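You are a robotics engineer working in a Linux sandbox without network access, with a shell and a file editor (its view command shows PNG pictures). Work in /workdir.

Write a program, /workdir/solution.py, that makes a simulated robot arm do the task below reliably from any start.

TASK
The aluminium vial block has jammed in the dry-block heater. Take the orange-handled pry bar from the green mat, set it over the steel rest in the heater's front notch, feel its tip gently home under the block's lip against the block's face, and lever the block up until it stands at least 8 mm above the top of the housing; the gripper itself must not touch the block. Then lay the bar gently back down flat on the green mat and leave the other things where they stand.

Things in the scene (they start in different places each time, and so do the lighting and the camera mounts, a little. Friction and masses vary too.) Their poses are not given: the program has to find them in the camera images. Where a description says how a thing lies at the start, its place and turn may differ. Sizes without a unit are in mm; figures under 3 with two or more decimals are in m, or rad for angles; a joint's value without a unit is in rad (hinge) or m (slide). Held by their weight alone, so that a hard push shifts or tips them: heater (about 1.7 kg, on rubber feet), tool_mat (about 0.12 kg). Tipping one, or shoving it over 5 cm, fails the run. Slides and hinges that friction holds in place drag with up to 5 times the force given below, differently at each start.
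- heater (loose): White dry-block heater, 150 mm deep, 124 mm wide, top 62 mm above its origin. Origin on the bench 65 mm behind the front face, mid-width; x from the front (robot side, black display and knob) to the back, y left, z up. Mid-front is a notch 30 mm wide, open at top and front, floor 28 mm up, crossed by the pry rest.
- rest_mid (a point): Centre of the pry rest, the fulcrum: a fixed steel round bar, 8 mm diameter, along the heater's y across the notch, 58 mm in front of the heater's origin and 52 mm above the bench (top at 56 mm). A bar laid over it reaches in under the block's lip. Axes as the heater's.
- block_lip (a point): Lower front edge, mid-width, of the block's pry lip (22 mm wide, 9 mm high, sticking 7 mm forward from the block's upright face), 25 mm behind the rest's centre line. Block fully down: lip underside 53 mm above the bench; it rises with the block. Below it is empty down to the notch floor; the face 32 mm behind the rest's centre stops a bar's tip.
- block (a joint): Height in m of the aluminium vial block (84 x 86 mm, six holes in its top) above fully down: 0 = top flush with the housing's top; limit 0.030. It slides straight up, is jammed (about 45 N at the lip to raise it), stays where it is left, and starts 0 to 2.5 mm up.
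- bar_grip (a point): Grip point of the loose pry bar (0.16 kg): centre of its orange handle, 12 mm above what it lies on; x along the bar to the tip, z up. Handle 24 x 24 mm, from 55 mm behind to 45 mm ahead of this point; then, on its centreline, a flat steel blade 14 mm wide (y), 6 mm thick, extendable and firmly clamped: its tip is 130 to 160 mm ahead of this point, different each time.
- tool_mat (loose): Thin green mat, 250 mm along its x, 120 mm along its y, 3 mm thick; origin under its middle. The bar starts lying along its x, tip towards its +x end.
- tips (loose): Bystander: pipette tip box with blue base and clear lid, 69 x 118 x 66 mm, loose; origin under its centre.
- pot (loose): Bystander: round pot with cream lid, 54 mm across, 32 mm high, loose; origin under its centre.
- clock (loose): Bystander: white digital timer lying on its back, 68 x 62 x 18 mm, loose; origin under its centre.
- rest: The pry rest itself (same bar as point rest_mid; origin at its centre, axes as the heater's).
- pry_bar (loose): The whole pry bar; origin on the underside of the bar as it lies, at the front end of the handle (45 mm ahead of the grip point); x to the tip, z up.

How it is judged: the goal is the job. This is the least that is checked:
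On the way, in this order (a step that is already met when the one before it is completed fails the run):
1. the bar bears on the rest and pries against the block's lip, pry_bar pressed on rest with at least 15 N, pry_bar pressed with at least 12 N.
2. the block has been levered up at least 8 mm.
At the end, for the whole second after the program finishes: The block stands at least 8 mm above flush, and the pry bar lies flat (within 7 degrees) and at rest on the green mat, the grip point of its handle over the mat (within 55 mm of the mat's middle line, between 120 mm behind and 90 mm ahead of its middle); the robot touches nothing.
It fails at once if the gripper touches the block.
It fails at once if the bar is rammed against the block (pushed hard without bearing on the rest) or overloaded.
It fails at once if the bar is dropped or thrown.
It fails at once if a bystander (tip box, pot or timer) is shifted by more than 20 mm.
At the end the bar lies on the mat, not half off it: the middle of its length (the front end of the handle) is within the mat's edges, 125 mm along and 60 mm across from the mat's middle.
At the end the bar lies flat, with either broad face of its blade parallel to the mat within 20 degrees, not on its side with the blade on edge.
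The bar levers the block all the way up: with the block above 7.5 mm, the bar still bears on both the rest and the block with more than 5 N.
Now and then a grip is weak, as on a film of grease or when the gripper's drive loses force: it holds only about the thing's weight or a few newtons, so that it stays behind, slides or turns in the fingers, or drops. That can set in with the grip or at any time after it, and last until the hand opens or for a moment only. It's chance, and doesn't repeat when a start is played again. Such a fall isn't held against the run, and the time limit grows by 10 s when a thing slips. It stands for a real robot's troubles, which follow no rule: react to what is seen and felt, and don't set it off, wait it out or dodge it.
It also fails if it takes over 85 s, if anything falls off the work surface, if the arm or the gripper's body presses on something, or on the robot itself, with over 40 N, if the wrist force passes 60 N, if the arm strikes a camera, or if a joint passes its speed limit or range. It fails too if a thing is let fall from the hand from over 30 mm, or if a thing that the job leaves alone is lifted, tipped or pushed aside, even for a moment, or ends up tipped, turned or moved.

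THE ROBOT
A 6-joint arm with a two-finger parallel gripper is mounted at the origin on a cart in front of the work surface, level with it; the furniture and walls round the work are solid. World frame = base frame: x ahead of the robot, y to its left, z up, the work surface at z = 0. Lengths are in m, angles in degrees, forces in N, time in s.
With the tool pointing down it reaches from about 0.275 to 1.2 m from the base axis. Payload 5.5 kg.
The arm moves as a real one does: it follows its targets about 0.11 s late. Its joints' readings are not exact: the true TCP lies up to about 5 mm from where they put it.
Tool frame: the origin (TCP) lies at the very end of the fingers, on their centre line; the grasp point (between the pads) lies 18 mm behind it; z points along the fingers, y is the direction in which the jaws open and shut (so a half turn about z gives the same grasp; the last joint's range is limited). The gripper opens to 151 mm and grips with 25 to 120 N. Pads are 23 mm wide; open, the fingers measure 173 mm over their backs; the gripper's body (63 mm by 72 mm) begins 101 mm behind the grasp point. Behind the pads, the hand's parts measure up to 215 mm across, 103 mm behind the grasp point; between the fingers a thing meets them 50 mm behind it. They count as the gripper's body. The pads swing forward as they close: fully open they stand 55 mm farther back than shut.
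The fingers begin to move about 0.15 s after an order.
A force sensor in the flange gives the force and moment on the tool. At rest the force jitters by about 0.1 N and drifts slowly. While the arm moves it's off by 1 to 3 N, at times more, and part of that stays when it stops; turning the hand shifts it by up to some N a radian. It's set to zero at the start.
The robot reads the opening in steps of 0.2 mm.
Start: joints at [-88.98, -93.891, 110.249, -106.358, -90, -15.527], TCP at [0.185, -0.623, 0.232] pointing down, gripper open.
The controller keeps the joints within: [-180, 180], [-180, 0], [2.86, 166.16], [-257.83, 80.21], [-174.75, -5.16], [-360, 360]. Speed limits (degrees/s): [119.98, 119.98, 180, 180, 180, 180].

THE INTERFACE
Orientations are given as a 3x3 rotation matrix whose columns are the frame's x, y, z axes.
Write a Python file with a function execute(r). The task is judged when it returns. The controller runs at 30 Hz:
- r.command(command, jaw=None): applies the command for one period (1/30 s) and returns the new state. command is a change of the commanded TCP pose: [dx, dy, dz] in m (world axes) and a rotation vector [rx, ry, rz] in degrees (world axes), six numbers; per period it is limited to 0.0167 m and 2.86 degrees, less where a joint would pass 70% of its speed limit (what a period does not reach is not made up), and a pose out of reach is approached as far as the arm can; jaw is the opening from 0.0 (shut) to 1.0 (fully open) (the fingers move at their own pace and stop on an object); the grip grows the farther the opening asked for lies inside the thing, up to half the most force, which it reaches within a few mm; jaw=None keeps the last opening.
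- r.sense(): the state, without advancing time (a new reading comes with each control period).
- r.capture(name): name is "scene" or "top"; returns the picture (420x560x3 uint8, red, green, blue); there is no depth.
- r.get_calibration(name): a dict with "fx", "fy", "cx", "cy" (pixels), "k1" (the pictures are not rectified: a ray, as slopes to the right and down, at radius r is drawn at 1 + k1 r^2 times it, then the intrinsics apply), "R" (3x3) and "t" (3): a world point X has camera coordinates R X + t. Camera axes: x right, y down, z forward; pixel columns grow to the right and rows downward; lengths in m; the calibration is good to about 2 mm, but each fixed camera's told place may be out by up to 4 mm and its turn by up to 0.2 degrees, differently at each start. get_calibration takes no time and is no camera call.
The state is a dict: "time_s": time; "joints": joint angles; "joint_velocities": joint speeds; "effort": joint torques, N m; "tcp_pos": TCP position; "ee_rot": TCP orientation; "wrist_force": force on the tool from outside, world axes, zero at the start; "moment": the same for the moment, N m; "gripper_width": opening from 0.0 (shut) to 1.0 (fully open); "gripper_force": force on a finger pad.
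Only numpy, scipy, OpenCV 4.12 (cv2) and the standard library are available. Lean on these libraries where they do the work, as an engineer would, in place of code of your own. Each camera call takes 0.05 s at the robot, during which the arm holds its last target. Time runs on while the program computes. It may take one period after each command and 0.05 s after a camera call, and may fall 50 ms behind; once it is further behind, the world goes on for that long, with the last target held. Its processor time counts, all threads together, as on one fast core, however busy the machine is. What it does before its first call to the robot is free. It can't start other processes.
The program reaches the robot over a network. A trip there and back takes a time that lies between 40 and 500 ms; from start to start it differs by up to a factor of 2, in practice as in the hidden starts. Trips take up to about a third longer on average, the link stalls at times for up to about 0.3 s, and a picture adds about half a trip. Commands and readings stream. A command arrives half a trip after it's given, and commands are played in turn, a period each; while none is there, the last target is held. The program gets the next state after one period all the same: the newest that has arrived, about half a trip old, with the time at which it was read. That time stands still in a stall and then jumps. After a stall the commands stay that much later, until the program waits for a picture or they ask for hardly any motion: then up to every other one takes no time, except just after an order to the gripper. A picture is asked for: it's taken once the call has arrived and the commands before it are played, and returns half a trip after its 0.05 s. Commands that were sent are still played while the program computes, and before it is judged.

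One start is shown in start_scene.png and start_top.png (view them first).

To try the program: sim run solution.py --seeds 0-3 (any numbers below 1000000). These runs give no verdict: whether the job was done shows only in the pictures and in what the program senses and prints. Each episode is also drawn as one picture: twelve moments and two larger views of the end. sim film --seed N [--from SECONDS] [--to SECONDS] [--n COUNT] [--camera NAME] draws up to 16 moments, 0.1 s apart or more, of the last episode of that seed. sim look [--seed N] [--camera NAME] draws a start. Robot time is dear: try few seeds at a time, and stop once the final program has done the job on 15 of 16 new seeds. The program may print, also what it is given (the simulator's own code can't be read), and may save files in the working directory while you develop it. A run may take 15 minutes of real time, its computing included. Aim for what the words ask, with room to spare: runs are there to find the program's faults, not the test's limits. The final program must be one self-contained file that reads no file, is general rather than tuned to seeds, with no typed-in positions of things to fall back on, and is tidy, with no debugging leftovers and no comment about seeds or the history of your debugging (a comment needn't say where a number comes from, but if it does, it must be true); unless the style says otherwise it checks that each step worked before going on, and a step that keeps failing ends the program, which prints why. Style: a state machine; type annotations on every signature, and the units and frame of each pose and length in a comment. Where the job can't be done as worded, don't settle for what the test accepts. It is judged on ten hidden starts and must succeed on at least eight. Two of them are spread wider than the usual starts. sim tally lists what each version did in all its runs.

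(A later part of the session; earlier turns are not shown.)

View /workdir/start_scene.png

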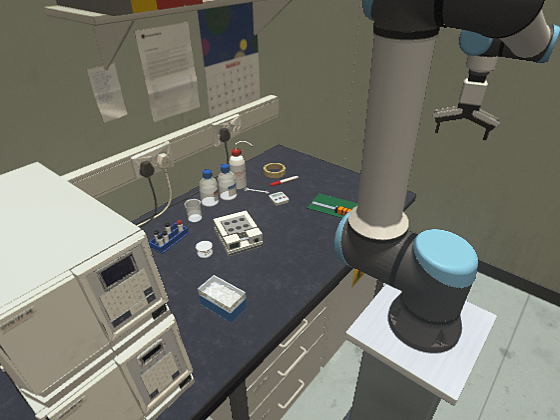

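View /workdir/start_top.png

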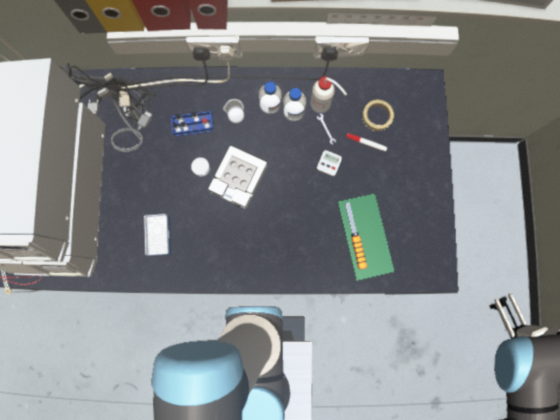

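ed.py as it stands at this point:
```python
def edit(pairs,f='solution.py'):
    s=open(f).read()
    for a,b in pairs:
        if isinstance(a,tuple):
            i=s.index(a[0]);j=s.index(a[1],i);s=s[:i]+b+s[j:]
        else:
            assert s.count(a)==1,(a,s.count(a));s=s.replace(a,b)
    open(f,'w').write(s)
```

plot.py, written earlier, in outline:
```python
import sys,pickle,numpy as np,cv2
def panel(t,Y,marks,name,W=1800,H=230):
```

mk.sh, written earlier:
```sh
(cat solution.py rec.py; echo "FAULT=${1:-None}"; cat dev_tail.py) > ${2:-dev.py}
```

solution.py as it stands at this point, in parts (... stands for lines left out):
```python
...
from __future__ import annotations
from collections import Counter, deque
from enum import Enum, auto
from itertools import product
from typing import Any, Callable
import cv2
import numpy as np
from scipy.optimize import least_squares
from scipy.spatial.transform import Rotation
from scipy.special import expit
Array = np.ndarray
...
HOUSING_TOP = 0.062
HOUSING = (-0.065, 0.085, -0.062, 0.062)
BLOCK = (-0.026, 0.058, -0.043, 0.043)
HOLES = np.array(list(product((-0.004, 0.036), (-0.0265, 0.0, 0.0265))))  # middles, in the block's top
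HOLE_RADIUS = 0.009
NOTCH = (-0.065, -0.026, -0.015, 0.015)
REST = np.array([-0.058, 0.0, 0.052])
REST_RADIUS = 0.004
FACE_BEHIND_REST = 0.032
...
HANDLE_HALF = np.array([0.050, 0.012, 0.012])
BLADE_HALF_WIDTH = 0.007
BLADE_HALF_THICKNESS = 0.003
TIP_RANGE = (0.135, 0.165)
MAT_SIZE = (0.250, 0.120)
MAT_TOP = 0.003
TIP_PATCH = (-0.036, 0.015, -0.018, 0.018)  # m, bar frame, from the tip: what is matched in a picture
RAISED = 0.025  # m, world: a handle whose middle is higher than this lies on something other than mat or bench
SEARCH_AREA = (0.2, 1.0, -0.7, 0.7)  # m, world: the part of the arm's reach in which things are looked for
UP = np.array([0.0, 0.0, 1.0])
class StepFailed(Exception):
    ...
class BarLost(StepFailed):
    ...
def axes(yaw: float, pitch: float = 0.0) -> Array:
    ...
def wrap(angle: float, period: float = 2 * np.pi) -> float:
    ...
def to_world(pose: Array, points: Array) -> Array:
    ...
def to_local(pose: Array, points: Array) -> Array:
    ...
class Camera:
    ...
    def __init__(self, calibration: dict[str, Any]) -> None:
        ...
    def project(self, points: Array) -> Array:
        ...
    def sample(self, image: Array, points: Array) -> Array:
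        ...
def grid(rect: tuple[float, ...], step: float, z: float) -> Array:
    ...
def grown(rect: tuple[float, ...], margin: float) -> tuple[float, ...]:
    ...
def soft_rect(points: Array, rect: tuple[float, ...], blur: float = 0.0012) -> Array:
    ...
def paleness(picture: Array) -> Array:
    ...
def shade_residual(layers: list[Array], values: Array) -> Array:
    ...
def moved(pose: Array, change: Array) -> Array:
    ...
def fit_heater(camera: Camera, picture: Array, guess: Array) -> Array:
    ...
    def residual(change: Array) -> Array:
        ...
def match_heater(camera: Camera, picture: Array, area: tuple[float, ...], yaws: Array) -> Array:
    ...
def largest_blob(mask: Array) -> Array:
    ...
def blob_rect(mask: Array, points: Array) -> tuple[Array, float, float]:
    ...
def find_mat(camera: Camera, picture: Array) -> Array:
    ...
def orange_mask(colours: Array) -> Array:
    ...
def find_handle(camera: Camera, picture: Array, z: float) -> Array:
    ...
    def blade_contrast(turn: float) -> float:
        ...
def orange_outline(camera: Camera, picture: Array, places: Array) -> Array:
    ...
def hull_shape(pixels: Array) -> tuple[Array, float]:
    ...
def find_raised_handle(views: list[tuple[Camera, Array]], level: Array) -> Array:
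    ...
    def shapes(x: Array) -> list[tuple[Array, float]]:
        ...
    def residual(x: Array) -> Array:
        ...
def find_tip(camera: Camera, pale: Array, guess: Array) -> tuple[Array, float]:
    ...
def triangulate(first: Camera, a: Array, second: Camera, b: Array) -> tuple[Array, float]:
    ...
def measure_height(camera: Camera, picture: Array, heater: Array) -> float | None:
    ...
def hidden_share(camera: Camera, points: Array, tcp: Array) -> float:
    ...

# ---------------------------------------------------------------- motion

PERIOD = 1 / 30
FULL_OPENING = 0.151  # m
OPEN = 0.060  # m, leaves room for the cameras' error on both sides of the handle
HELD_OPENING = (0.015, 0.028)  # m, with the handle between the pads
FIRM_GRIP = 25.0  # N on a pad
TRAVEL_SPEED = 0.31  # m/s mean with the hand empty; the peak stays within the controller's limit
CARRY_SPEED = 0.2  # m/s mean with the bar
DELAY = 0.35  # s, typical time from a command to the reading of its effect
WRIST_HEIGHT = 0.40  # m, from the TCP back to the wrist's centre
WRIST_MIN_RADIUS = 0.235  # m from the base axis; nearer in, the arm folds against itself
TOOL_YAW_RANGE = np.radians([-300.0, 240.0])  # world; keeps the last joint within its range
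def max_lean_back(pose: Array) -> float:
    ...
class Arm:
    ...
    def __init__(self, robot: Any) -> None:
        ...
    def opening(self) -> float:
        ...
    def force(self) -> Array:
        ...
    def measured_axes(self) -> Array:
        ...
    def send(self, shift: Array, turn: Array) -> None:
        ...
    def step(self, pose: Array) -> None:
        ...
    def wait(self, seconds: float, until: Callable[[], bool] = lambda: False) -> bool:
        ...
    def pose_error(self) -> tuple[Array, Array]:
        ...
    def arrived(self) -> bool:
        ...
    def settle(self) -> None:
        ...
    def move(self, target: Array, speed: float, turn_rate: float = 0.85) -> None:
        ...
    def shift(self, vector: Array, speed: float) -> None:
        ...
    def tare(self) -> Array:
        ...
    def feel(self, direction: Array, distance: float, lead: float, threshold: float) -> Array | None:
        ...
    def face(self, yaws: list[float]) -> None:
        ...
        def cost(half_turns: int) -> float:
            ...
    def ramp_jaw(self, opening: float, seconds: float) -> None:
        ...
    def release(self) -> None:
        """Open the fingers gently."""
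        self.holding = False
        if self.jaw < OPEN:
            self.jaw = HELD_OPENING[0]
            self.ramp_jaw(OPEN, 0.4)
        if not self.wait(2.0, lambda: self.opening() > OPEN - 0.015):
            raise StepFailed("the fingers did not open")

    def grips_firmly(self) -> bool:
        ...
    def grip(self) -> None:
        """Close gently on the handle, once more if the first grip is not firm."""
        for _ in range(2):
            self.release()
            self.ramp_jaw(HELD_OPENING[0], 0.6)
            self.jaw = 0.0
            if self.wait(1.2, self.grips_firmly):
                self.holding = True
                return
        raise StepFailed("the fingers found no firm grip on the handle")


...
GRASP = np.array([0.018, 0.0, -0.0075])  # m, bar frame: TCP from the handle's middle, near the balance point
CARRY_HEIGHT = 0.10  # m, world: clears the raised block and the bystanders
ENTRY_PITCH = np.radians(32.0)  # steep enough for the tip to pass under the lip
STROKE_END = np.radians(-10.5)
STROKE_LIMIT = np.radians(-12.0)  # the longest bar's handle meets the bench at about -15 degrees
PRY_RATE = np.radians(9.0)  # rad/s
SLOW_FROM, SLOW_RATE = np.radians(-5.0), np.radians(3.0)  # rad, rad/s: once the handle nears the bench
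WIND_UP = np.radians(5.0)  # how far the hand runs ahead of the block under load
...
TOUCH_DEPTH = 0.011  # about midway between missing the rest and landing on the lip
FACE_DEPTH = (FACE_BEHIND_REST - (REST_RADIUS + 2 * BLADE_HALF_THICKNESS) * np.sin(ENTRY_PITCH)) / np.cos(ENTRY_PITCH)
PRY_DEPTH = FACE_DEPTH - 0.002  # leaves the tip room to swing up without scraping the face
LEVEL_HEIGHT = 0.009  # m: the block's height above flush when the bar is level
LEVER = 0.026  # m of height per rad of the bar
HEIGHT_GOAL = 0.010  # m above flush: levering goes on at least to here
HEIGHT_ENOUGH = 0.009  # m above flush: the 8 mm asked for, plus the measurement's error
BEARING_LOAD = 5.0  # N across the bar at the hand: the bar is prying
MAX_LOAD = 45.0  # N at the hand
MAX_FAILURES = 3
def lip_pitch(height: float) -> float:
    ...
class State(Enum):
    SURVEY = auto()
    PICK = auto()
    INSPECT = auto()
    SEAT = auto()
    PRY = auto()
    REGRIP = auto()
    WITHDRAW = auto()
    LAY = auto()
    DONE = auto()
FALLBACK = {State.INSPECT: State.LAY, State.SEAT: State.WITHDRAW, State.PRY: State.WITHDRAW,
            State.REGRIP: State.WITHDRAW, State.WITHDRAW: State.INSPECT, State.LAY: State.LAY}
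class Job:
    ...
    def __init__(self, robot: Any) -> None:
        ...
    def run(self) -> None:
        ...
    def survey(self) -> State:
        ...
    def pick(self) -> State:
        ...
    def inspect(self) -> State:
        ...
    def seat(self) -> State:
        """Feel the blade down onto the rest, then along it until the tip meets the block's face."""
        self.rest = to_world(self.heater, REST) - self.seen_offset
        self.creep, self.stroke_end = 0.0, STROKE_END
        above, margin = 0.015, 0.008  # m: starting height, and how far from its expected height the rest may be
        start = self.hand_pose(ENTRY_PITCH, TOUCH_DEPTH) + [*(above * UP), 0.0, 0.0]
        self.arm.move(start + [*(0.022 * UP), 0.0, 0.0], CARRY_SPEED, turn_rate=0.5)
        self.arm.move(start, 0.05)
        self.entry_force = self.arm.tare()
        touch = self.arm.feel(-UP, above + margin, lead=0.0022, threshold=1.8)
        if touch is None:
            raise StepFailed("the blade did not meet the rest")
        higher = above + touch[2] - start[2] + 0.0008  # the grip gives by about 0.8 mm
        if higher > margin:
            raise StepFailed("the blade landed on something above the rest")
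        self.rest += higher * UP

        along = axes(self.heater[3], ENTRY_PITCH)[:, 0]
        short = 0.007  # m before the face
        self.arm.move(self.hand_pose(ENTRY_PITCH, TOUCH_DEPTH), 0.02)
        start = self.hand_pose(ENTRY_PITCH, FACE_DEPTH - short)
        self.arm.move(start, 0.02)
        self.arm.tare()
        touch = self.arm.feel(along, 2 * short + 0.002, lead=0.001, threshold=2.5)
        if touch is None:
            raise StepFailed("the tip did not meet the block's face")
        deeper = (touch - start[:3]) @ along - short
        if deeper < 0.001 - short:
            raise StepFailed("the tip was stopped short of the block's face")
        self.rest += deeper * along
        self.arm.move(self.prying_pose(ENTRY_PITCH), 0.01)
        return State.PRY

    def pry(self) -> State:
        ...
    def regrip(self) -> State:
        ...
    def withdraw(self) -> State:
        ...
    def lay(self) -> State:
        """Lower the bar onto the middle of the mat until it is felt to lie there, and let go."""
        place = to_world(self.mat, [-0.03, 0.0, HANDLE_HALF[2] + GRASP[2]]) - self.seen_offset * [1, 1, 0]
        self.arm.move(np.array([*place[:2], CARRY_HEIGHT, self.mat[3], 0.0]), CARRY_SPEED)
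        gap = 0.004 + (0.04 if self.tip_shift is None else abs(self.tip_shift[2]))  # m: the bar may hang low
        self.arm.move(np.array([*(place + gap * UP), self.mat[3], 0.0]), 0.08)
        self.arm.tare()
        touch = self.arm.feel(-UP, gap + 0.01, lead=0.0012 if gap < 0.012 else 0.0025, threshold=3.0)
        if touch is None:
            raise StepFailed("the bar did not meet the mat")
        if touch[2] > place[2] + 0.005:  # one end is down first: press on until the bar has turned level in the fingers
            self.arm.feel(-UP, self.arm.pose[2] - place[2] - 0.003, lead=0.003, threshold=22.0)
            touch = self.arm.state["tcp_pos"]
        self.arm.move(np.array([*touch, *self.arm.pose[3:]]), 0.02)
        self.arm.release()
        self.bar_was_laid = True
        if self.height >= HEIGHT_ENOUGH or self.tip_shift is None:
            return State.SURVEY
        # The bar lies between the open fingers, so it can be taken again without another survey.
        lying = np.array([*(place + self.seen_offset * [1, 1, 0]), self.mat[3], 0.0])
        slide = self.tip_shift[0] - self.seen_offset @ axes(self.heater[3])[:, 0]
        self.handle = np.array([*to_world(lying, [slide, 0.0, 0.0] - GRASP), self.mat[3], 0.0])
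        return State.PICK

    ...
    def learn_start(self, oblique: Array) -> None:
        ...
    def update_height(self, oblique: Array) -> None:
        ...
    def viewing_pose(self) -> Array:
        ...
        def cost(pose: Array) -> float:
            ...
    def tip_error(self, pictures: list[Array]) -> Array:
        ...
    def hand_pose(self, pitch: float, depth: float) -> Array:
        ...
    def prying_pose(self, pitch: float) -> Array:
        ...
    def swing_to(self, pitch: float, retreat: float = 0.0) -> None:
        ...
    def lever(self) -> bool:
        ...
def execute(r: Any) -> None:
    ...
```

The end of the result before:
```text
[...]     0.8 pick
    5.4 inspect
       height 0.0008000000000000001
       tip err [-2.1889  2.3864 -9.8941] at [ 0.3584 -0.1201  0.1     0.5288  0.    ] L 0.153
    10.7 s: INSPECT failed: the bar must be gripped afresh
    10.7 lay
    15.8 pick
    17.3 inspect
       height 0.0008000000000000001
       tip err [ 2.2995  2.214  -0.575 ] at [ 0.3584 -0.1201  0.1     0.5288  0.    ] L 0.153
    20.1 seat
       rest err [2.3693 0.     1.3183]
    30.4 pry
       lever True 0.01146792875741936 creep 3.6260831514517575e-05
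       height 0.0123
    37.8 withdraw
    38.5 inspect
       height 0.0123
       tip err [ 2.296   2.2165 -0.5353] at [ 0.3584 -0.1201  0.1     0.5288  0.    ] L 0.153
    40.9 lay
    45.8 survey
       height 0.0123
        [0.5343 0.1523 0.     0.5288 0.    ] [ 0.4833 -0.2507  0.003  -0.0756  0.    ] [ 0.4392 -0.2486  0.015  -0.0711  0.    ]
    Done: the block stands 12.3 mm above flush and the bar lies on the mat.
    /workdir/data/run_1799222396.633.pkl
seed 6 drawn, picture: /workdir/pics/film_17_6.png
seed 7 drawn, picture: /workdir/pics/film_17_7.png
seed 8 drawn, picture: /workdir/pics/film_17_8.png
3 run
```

```bash
cd /workdir; python3 plot.py 0 47 data/run_1799222396.633.pkl data/run_1799222384.568.pkl; sim film --seed 3 --from 4.5 --to 10 --n 6 --camera top
```

View /workdir/z.png

View /workdir/pics/film_14_3.png

```text
picture: /workdir/pics/part_1_3.png
```

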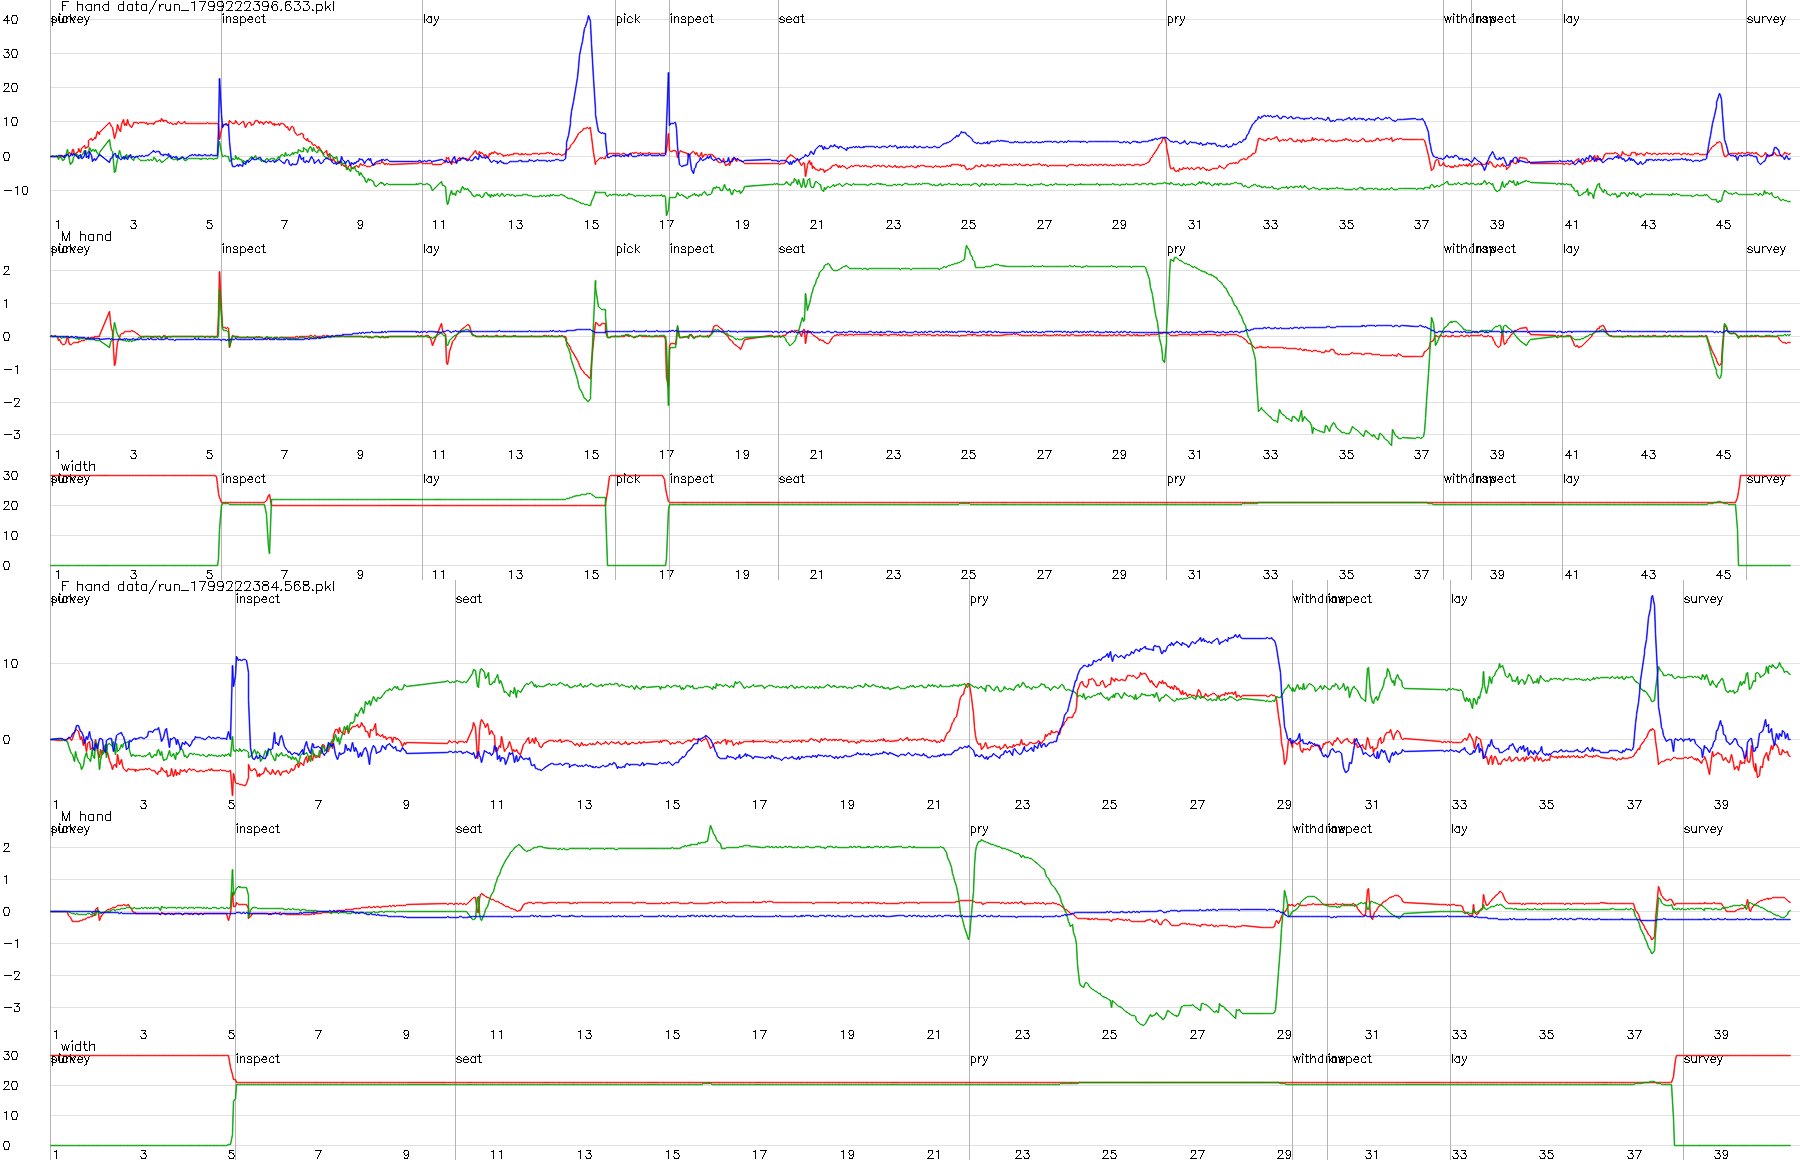

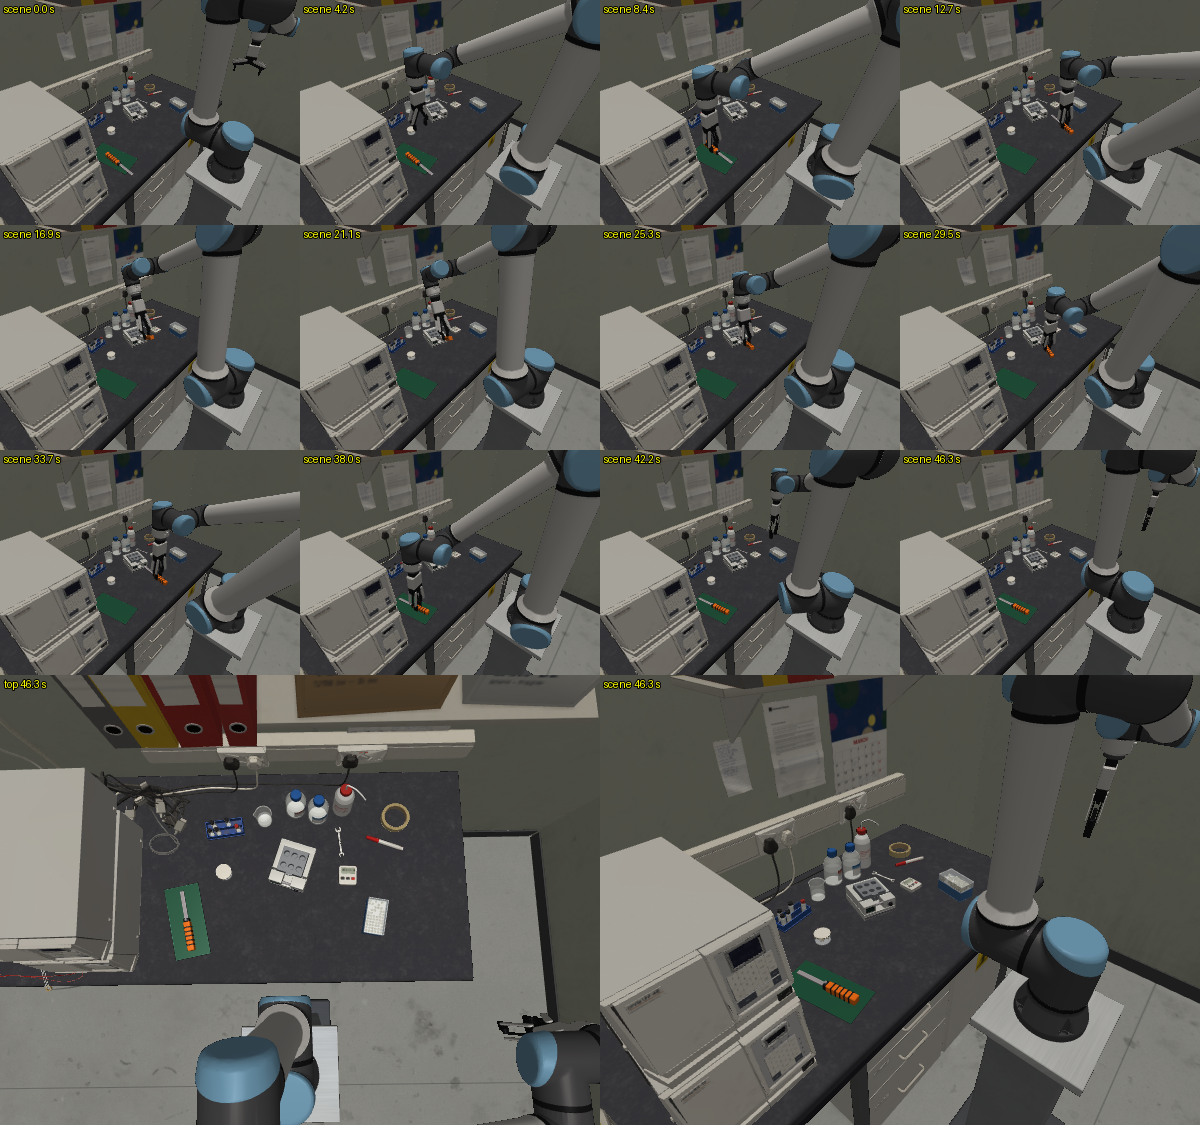

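```bash
cd /workdir; python3 - <<'E'
from ed import edit
edit([
(("        gap = 0.004 + (0.04","        self.arm.move(np.array([*touch"),'''        if self.tip_shift is None:  # turned far in the fingers: an end will meet the mat first, and yield
            gap, lead = 0.045, 0.0018
        else:
            gap, lead = 0.004 + max(-self.tip_shift[2], self.tip_shift[2] / 2), 0.0009
        self.arm.move(np.array([*(place + gap * UP), self.mat[3], 0.0]), 0.08)
        self.arm.tare()
        touch = self.arm.feel(-UP, gap + 0.01, lead, threshold=3.0)
        if touch is None:
            raise StepFailed("the bar did not meet the mat")
        if touch[2] > place[2] + 0.005:  # it hangs low or askew: let it settle level in a light grip
            self.arm.jaw = LIGHT_GRIP
            self.arm.wait(DELAY)
            self.arm.feel(-UP, self.arm.pose[2] - place[2] - 0.003, lead=0.002, threshold=15.0)
            touch = self.arm.state["tcp_pos"]
'''),
("            self.jaw = HELD_OPENING[0]\n","            self.jaw = max(self.jaw, HELD_OPENING[0])\n"),
("self.ramp_jaw(HELD_OPENING[0], 0.6)","self.ramp_jaw(HELD_OPENING[0], 0.9)"),
("FIRM_GRIP = ","LIGHT_GRIP = 0.0233  # m, commanded: the handle can turn and slide between the pads\nFIRM_GRIP = "),
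("short = 0.007  # m before the face","short, beyond = 0.0055, 0.010  # m: how far from its expected place the face may be"),
("2 * short + 0.002, lead=0.001","short + beyond, lead=0.001"),
])
E
sh mk.sh "('inspect',1,2.0,25.9,0.5)" fa.py
sh mk.sh "('pry',1,3.0,23.75,99)" fb.py
sh mk.sh "('seat',1,2.5,23.75,99)" fc.py
sh mk.sh "('withdraw',1,0.0,25.9,1.8)" fd.py
sim run fa.py --seeds 9-9 > a.txt; sim run fb.py --seeds 10-10 > b.txt; sim run fc.py --seeds 11-11 >c.txt; sim run fd.py --seeds 12-12 > d.txt; cat a.txt b.txt c.txt d.txt
```

```text
seed 9: ran (64.72 s, 0.68 s of it while the program computed)
  peaks (forces smoothed over 0.04 s; joint_speed as a share of its limit): {'wrist_N': 34.33, 'joint_speed': 0.45}
  printed:
    0.0 survey
       height 0.0013000000000000002
        [ 0.569  -0.0899  0.     -0.3491  0.    ] [0.484  0.2687 0.003  0.1848 0.    ] [0.5472 0.2567 0.015  3.1069 0.    ]
    0.9 pick
    7.4 inspect
    9.4 FAULT
    10.4 s: INSPECT failed: the bar slipped out of the fingers
    10.4 survey
       height 0.0008000000000000001
        [ 0.569  -0.0899  0.     -0.3491  0.    ] [0.4845 0.2686 0.003  0.1843 0.    ] [0.5278 0.1934 0.015  3.8186 0.    ]
    16.6 pick
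    22.9 inspect
       height 0.0008000000000000001
       tip err [  4.7399   4.7497 -11.6028] at [ 0.3536  0.1462  0.1    -0.25    0.    ] L 0.15450000000000003
    27.5 s: INSPECT failed: the bar must be gripped afresh
    27.5 lay
    35.5 pick
    37.4 inspect
       height 0.0008000000000000001
       tip err [3.7063 4.4222 0.5119] at [ 0.3536  0.1462  0.1    -0.25    0.    ] L 0.15450000000000003
    40.3 seat
    59.8 s: SEAT failed: the tip did not meet the block's face
    59.8 withdraw
    60.6 inspect
       height 0.0008000000000000001
       tip err [ 3.7783  4.5505 -0.332 ] at [ 0.3536  0.1462  0.1    -0.25    0.    ] L 0.15450000000000003
    63.2 s: INSPECT failed: the bar must be gripped afresh
    Giving up: INSPECT keeps failing.
    /workdir/data/run_1799222515.699.pkl
seed 9 drawn, picture: /workdir/pics/film_18_9.png
1 run
seed 10: ran (80.3 s, 0.63 s of it while the program computed)
  peaks (forces smoothed over 0.04 s; joint_speed as a share of its limit): {'wrist_N': 17.34, 'joint_speed': 0.49}
  printed:
    0.0 survey
       height 0.0013000000000000002
        [ 0.6625 -0.043   0.     -0.1412  0.    ] [0.4443 0.356  0.003  0.204  0.    ] [0.4777 0.3686 0.015  3.1065 0.    ]
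    0.8 pick
    8.0 inspect
       height 0.0013000000000000002
       tip err [-5.8462  3.978  -1.811 ] at [ 0.3719  0.1143  0.1    -0.1412  0.    ] L 0.13800000000000004
    13.5 seat
       rest err [-0.2758  0.     -1.1647]
    22.4 pry
    25.4 FAULT
       lever True 0.01144875241293569 creep 0.00094921194267257
       height 0.009300000000000001
    29.0 pry
       lever True 0.012151125890937312 creep 0.001
       height 0.0103
    31.2 withdraw
    32.0 inspect
       height 0.0083
       tip err [-9.5479  4.8114 -2.4623] at [ 0.3719  0.1143  0.1    -0.1412  0.    ] L 0.13800000000000004
    34.6 s: INSPECT failed: the bar must be gripped afresh
    34.6 lay
    43.1 pick
    44.8 inspect
       height 0.0083
       tip err [-3.6792  4.6034 -0.8176] at [ 0.3719  0.1143  0.1    -0.1412  0.    ] L 0.13800000000000004
    48.0 seat
       rest err [-2.1147 -0.     -1.3167]
    56.3 pry
       lever True 0.011466127458810833 creep 0.00019947591020608076
       height 0.011300000000000001
    63.8 withdraw
    64.5 inspect
       height 0.011300000000000001
       tip err [-3.6792  4.6034 -0.8176] at [ 0.3719  0.1143  0.1    -0.1412  0.    ] L 0.13800000000000004
    67.1 lay
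    72.9 survey
       height 0.011800000000000001
        [ 0.6611 -0.0429  0.     -0.1418  0.    ] [0.4457 0.3566 0.003  0.2037 0.    ] [0.3957 0.3464 0.015  0.2046 0.    ]
    Done: the block stands 11.8 mm above flush and the bar lies on the mat.
    /workdir/data/run_1799222591.104.pkl
seed 10 drawn, picture: /workdir/pics/film_19_10.png
1 run
seed 11: ran (69.0 s, 0.61 s of it while the program computed)
  peaks (forces smoothed over 0.04 s; joint_speed as a share of its limit): {'wrist_N': 13.19, 'joint_speed': 0.54}
  printed:
    0.0 survey
       height 0.00030000000000000014
        [ 0.6171  0.0478  0.     -0.5201  0.    ] [ 0.548  -0.3421  0.003  -0.2198  0.    ] [ 0.4884 -0.3428  0.015  -0.1714  0.    ]
    1.0 pick
    5.6 inspect
       height 0.00030000000000000014
       tip err [-2.1989 -0.7048 -0.6622] at [ 0.3614  0.0454  0.1    -0.5201  0.    ] L 0.14624999999999996
    10.3 seat
    12.8 FAULT
    17.1 s: SEAT failed: the blade did not meet the rest
    17.1 withdraw
    17.9 inspect
       height 0.00030000000000000014
       tip err [-2.5074 -0.8924 12.95  ] at [ 0.3614  0.0454  0.1    -0.5201  0.    ] L 0.14624999999999996
    20.6 s: INSPECT failed: the bar must be gripped afresh
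    20.6 lay
    30.2 pick
    32.0 inspect
       height 0.00030000000000000014
       tip err [-0.799  -0.7927  0.625 ] at [ 0.3614  0.0454  0.1    -0.5201  0.    ] L 0.14624999999999996
    36.7 seat
       rest err [-1.3164  0.      4.3805]
    45.9 pry
       lever True 0.011371730396423644 creep -0.0008116433239299902
       height 0.011371730396423644
    53.5 withdraw
    54.3 inspect
       height 0.0103
       tip err [-0.7615 -0.76    0.147 ] at [ 0.3614  0.0454  0.1    -0.5201  0.    ] L 0.14624999999999996
    56.8 lay
    63.8 survey
       height 0.0108
        [ 0.6163  0.048   0.     -0.5207  0.    ] [ 0.5487 -0.3427  0.003  -0.2201  0.    ] [ 0.5034 -0.3292  0.015  -0.2187  0.    ]
    Done: the block stands 10.8 mm above flush and the bar lies on the mat.
    /workdir/data/run_1799222659.246.pkl
seed 11 drawn, picture: /workdir/pics/film_20_11.png
1 run
seed 12: ran (60.47 s, 0.87 s of it while the program computed)
  peaks (forces smoothed over 0.04 s; joint_speed as a share of its limit): {'wrist_N': 14.78, 'joint_speed': 0.39}
  printed:
    0.0 survey
       height -0.00019999999999999987
        [ 0.5464 -0.0707  0.      0.071   0.    ] [ 0.4844 -0.2173  0.003  -0.1882  0.    ] [ 0.4534 -0.212   0.015  -0.6898  0.    ]
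    1.0 pick
    6.0 inspect
       height -0.00019999999999999987
       tip err [ 3.9883  6.2213 -1.7641] at [0.3656 0.1084 0.1    0.071  0.    ] L 0.15975
    10.3 seat
       rest err [-0.1065 -0.     -0.1801]
    20.0 pry
       lever True 0.011378810230696926 creep -0.0005854875314750563
       height 0.011800000000000001
    27.5 withdraw
    27.5 FAULT
    28.2 inspect
    29.8 s: INSPECT failed: the bar slipped out of the fingers
    29.8 survey
       height 0.011300000000000001
        [ 0.5463 -0.0707  0.      0.0714  0.    ] [ 0.4851 -0.2177  0.003  -0.19    0.    ] [ 0.355  -0.084   0.015   0.0711  0.    ]
    36.1 pick
    41.7 inspect
       height 0.011300000000000001
       tip err [ 1.2458  5.716  -3.7326] at [0.3656 0.1084 0.1    0.0714 0.    ] L 0.15975
    44.9 lay
    55.0 survey
       height 0.011300000000000001
        [ 0.5482 -0.0703  0.      0.0709  0.    ] [ 0.4852 -0.2178  0.003  -0.1874  0.    ] [ 0.4346 -0.2079  0.015  -0.1747  0.    ]
    Done: the block stands 11.3 mm above flush and the bar lies on the mat.
    /workdir/data/run_1799222723.899.pkl
seed 12 drawn, picture: /workdir/pics/film_21_12.png
1 run
```

```bash
cd /workdir; python3 plot.py 6 65 data/run_1799222515.699.pkl data/run_1799222591.104.pkl data/run_1799222723.899.pkl; python3 -c "
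from plot import *
from solution import *
rows=[]
for f,h,ks in(('data/run_1799222515.699.pkl',[0.53,0.19,0,0,0],[2,3]),('data/run_1799222723.899.pkl',[0.5,-0.07,0,0,0],[7,8])):
  d=load(f)
  for k in ks:
    n,_,im,_=d['pics'][k];u=Camera(d['cal'][n]).project(to_world(np.array(h),[-.05,0,.03])).astype(int)
    rows.append(cv2.resize(im[u[1]-55:u[1]+55,u[0]-55:u[0]+55],None,fx=4.2,fy=4.2,interpolation=cv2.INTER_CUBIC))
cv2.imwrite('z2.png',np.hstack(rows)[...,::-1])
"; sim film --seed 12 --from 26.5 --to 42 --n 16
```

View /workdir/z.png

View /workdir/z2.png

```text
picture: /workdir/pics/part_2_12.png
```

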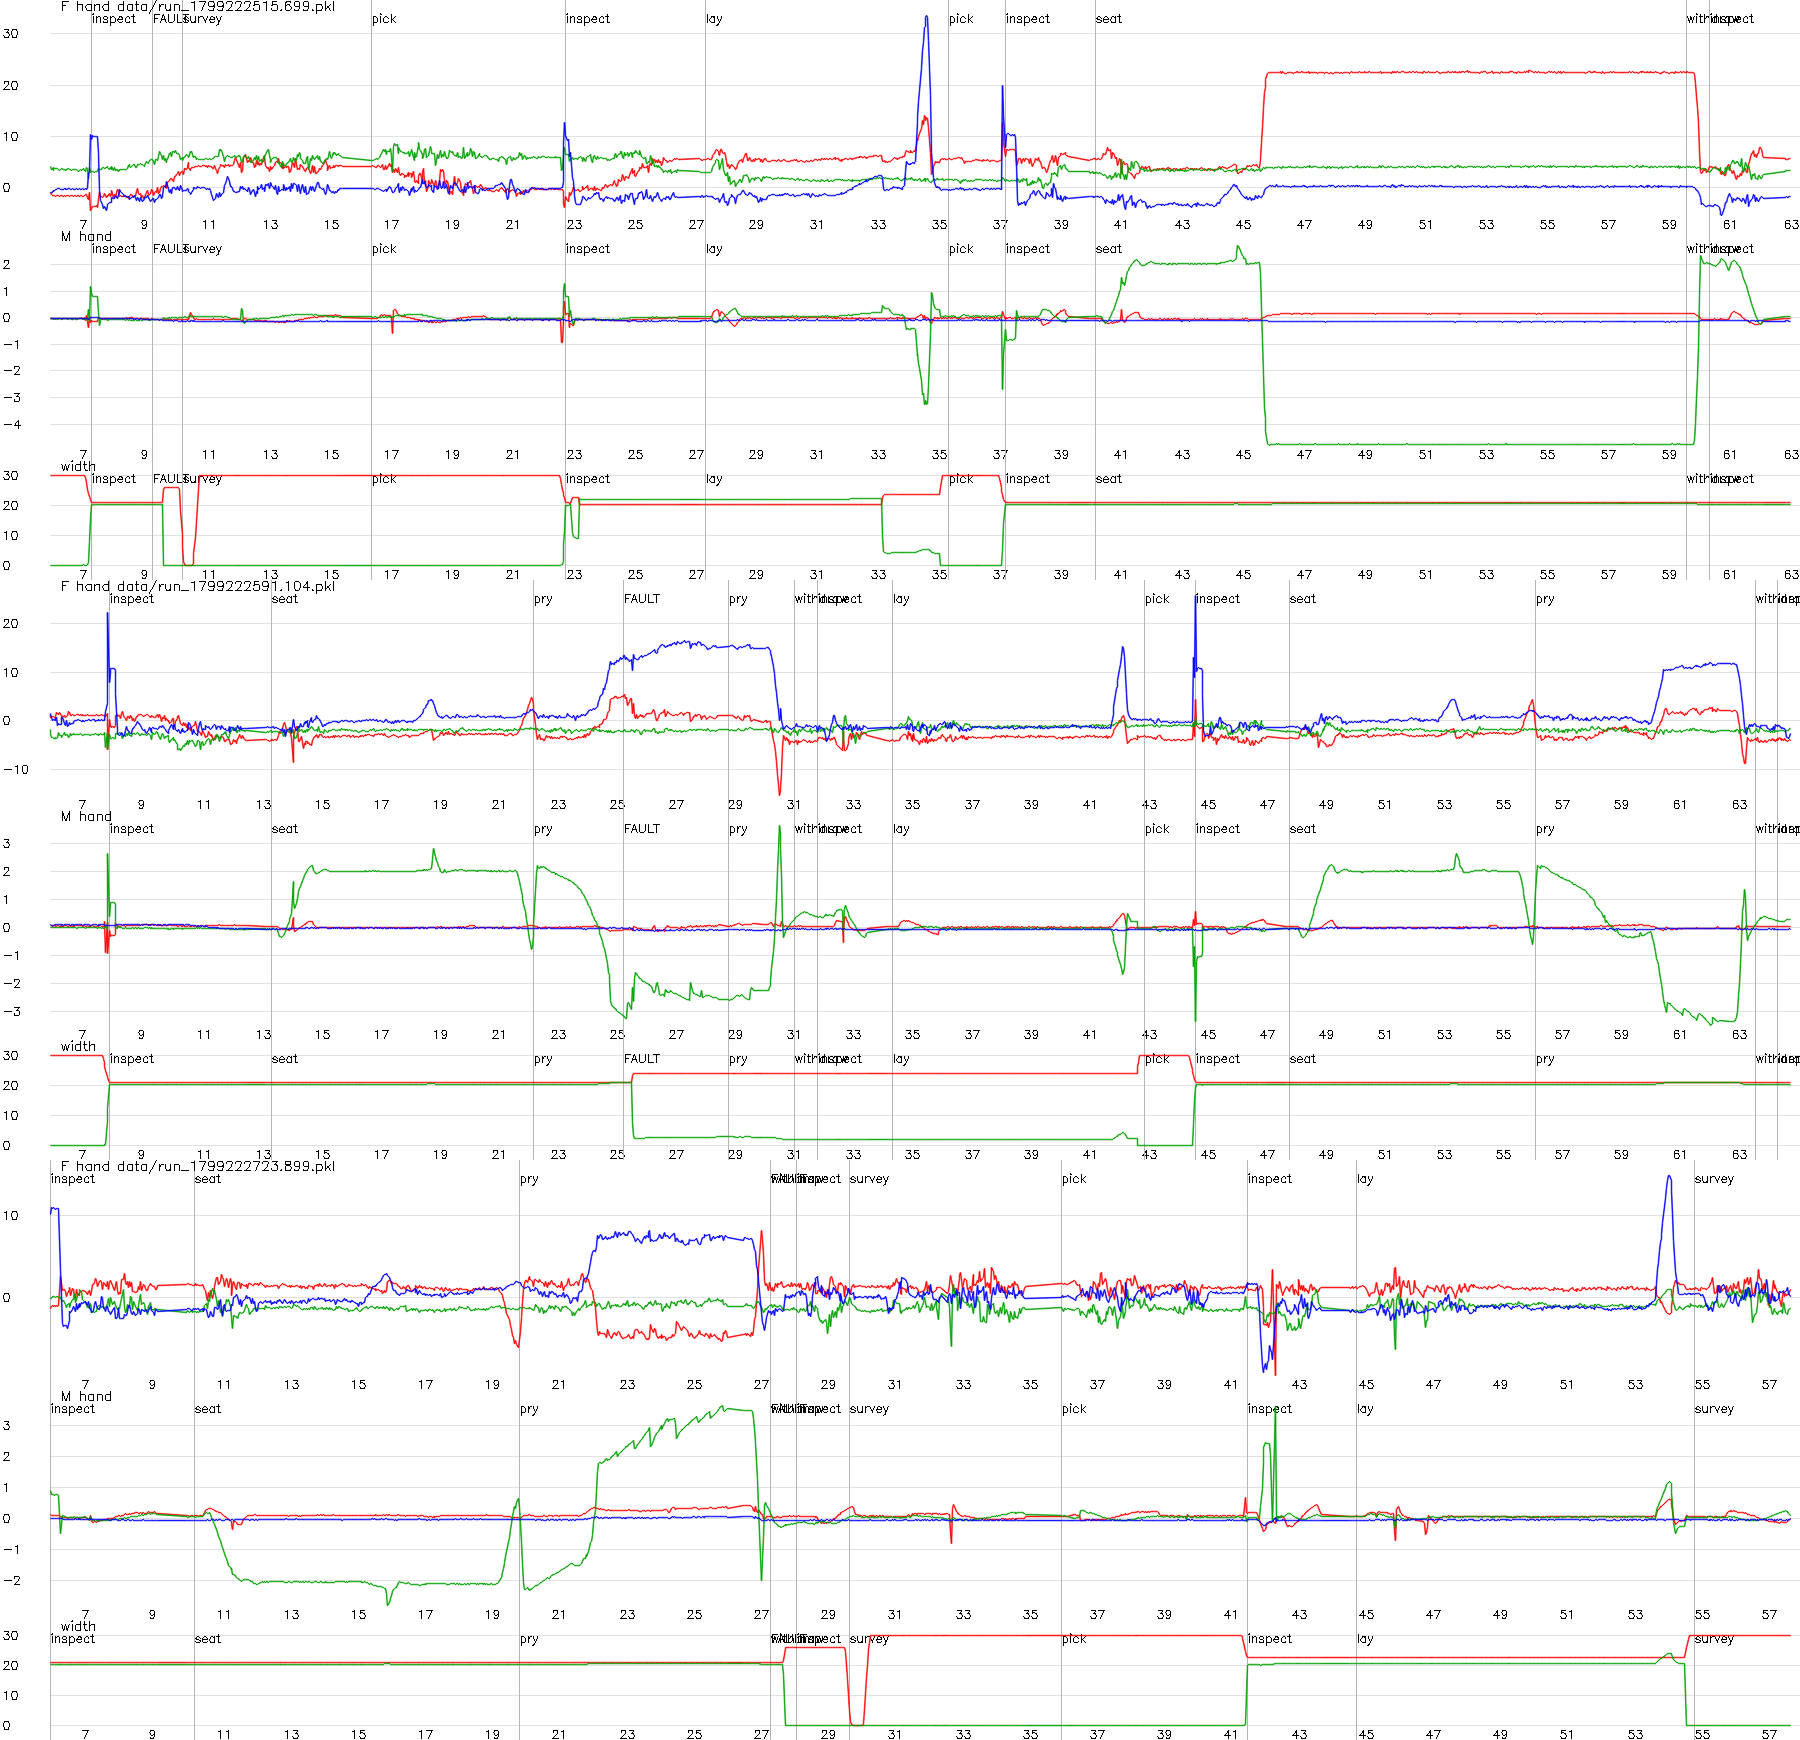

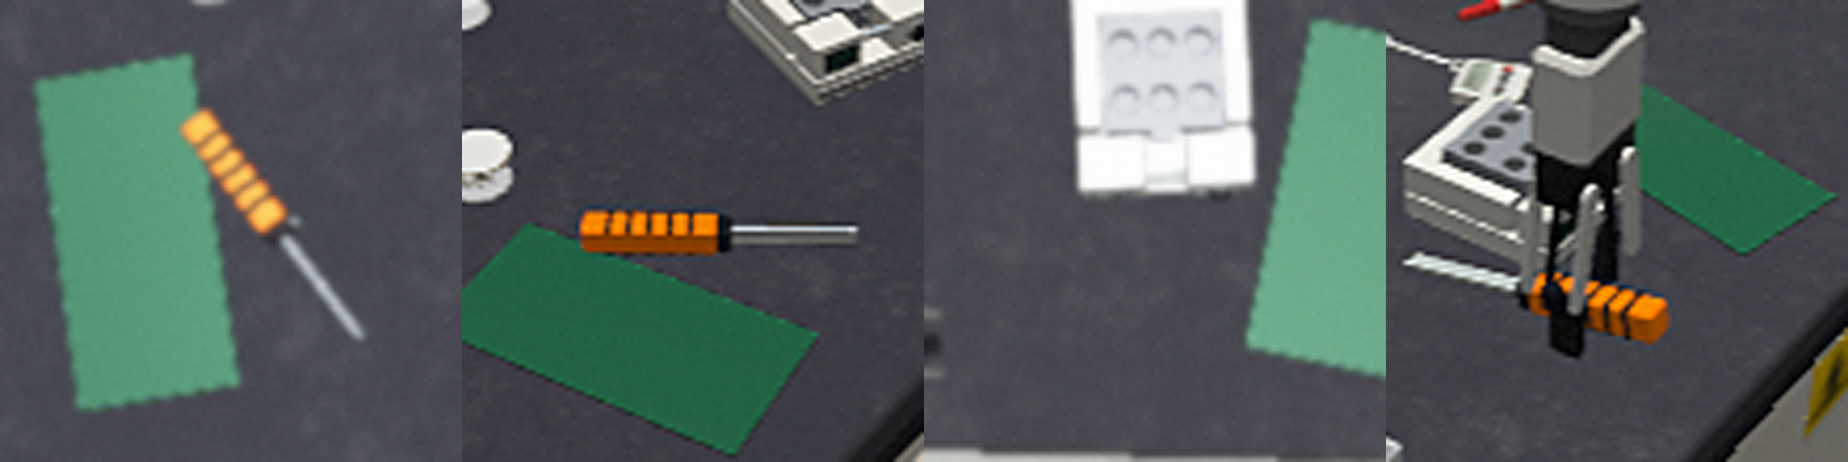

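```bash
cd /workdir; cat > t6.py <<'E'
from plot import *
from solution import *
import glob
np.set_printoptions(precision=4,suppress=True,linewidth=200)
d=load('data/run_1799222723.899.pkl');C={n:Camera(d['cal'][n]) for n in d['cal']}
print([(p[0],round(p[3]['time_s'],1)) for p in d['pics']])
h=match_heater(C['top'],d['pics'][0][2],SEARCH_AREA,np.radians(np.arange(-72,73,8)))
hs=match_heater(C['scene'],d['pics'][1][2],grown((h[0],h[0],h[1],h[1]),0.024),[h[3]]);C['scene'].place+=h[:3]-hs[:3]
V=[(C[n],im) for n,_,im,_ in d['pics'][5:7]]
lv=find_handle(*V[0],.015);print(lv,find_raised_handle(V,lv))
sight = V[0][0].place - lv[:3];places = lv[:3] + np.outer([0.0, 0.1], sight / sight[2]);rows=[]
for c,im in V:
    o=orange_outline(c,im,places);print(hull_shape(o));u=c.project(to_world(lv,[.07,0,.03])).astype(int);m=im.copy();m[o[:,1],o[:,0]]=(0,255,0)
    rows+=[cv2.resize(x[u[1]-55:u[1]+55,u[0]-55:u[0]+55],None,fx=4.2,fy=4.2,interpolation=cv2.INTER_NEAREST) for x in(im,m)]
cv2.imwrite('z2.png',np.hstack(rows)[...,::-1])
def width(c,pale,pose):
    prof=c.sample(pale,to_world(pose,grid((-.04,-.01,-.018,.018),.0005,0))).mean(0);lo=max(prof[:8].mean(),prof[-8:].mean())
    return ((prof-lo)>(prof.max()-lo)/2).sum()*.5
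for f in sorted(glob.glob('data/run_*.pkl'))[2:]:
    d=load(f);c=Camera(d['cal']['top']);o=[]
    for n,_,im,st in d['pics']:
        if n!='top':continue
        if st['tcp_pos'][2]>.2:
            b=find_handle(c,im,.015);g=np.r_[to_world(b,[.15,0,.003]),b[3:]];bg=paleness(im);p=bg;k='s'
        else:
            x=st['ee_rot'][:,0];x=x*np.sign(x[0]);g=np.r_[st['tcp_pos']+.13*x+[0,0,.01],np.arctan2(x[1],x[0]),0];p=np.maximum(paleness(im)-bg,0);k='i'
        t,s=find_tip(c,p,g);o.append(f"{k}{width(c,p,np.r_[t,g[3:]])}({s:.2f})")
    print(f[-12:],*o)
E
python3 t6.py
```

View /workdir/z2.png

```text
[('top', 0.3), ('scene', 0.7), ('top', 9.7), ('scene', 10.1), ('scene', 26.7), ('top', 35.5), ('scene', 35.9), ('top', 44.3), ('scene', 44.7), ('top', 58.3), ('scene', 58.7)]
[ 0.355  -0.084   0.015   0.0711  0.    ] [ 0.355  -0.084   0.015   0.0711  0.    ]
(array([288.2944, 271.6989,  -4.9416,   0.3101]), 274.0)
(array([326.9799, 238.8379,   0.6507,   1.6053]), 165.5)
1991.409.pkl s15.0(0.95) i15.0(0.99) i15.0(0.99) s15.0(0.98)
2029.197.pkl s15.5(0.99) i15.0(0.99) i15.0(0.99) s15.5(0.98)
2029.901.pkl s15.0(0.98) i15.0(0.99) i15.0(0.99) s14.5(0.98) i15.0(0.99) i15.0(0.99)
2035.609.pkl s15.0(0.98) i15.5(0.99) i15.0(0.98)
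2152.752.pkl s15.5(0.99) i15.0(0.99)
2164.297.pkl s15.0(0.98) i14.5(0.99) i14.5(0.99) s15.0(0.99)
2174.274.pkl s15.0(0.98) i15.0(0.99) i15.0(0.99) s15.0(0.99)
2331.890.pkl s15.5(0.99) i15.0(0.99) i15.0(0.99) s15.0(0.98)
2384.568.pkl s15.0(0.97) i15.0(0.98) i15.0(0.99) s15.0(0.98)
2387.303.pkl s14.5(0.98) i15.5(0.99) i15.5(0.99) s15.0(0.98)
2396.633.pkl s15.0(0.97) i15.0(0.98) i15.0(0.99) i15.0(0.99) s14.0(0.99)
2515.699.pkl s15.0(0.98) s8.5(0.91) i8.5(0.90) i8.5(0.87) i8.5(0.87)
2591.104.pkl s15.0(0.98) i15.0(0.98) i14.5(0.99) i15.0(0.99) i15.0(0.99) s15.0(0.99)
2659.246.pkl s16.0(0.97) i15.0(0.99) i15.0(0.99) i15.0(0.99) i15.0(0.99) s16.0(0.98)
2723.899.pkl s14.0(0.98) i15.0(0.99) s14.5(0.50) i14.5(0.99) s14.0(0.98)
```

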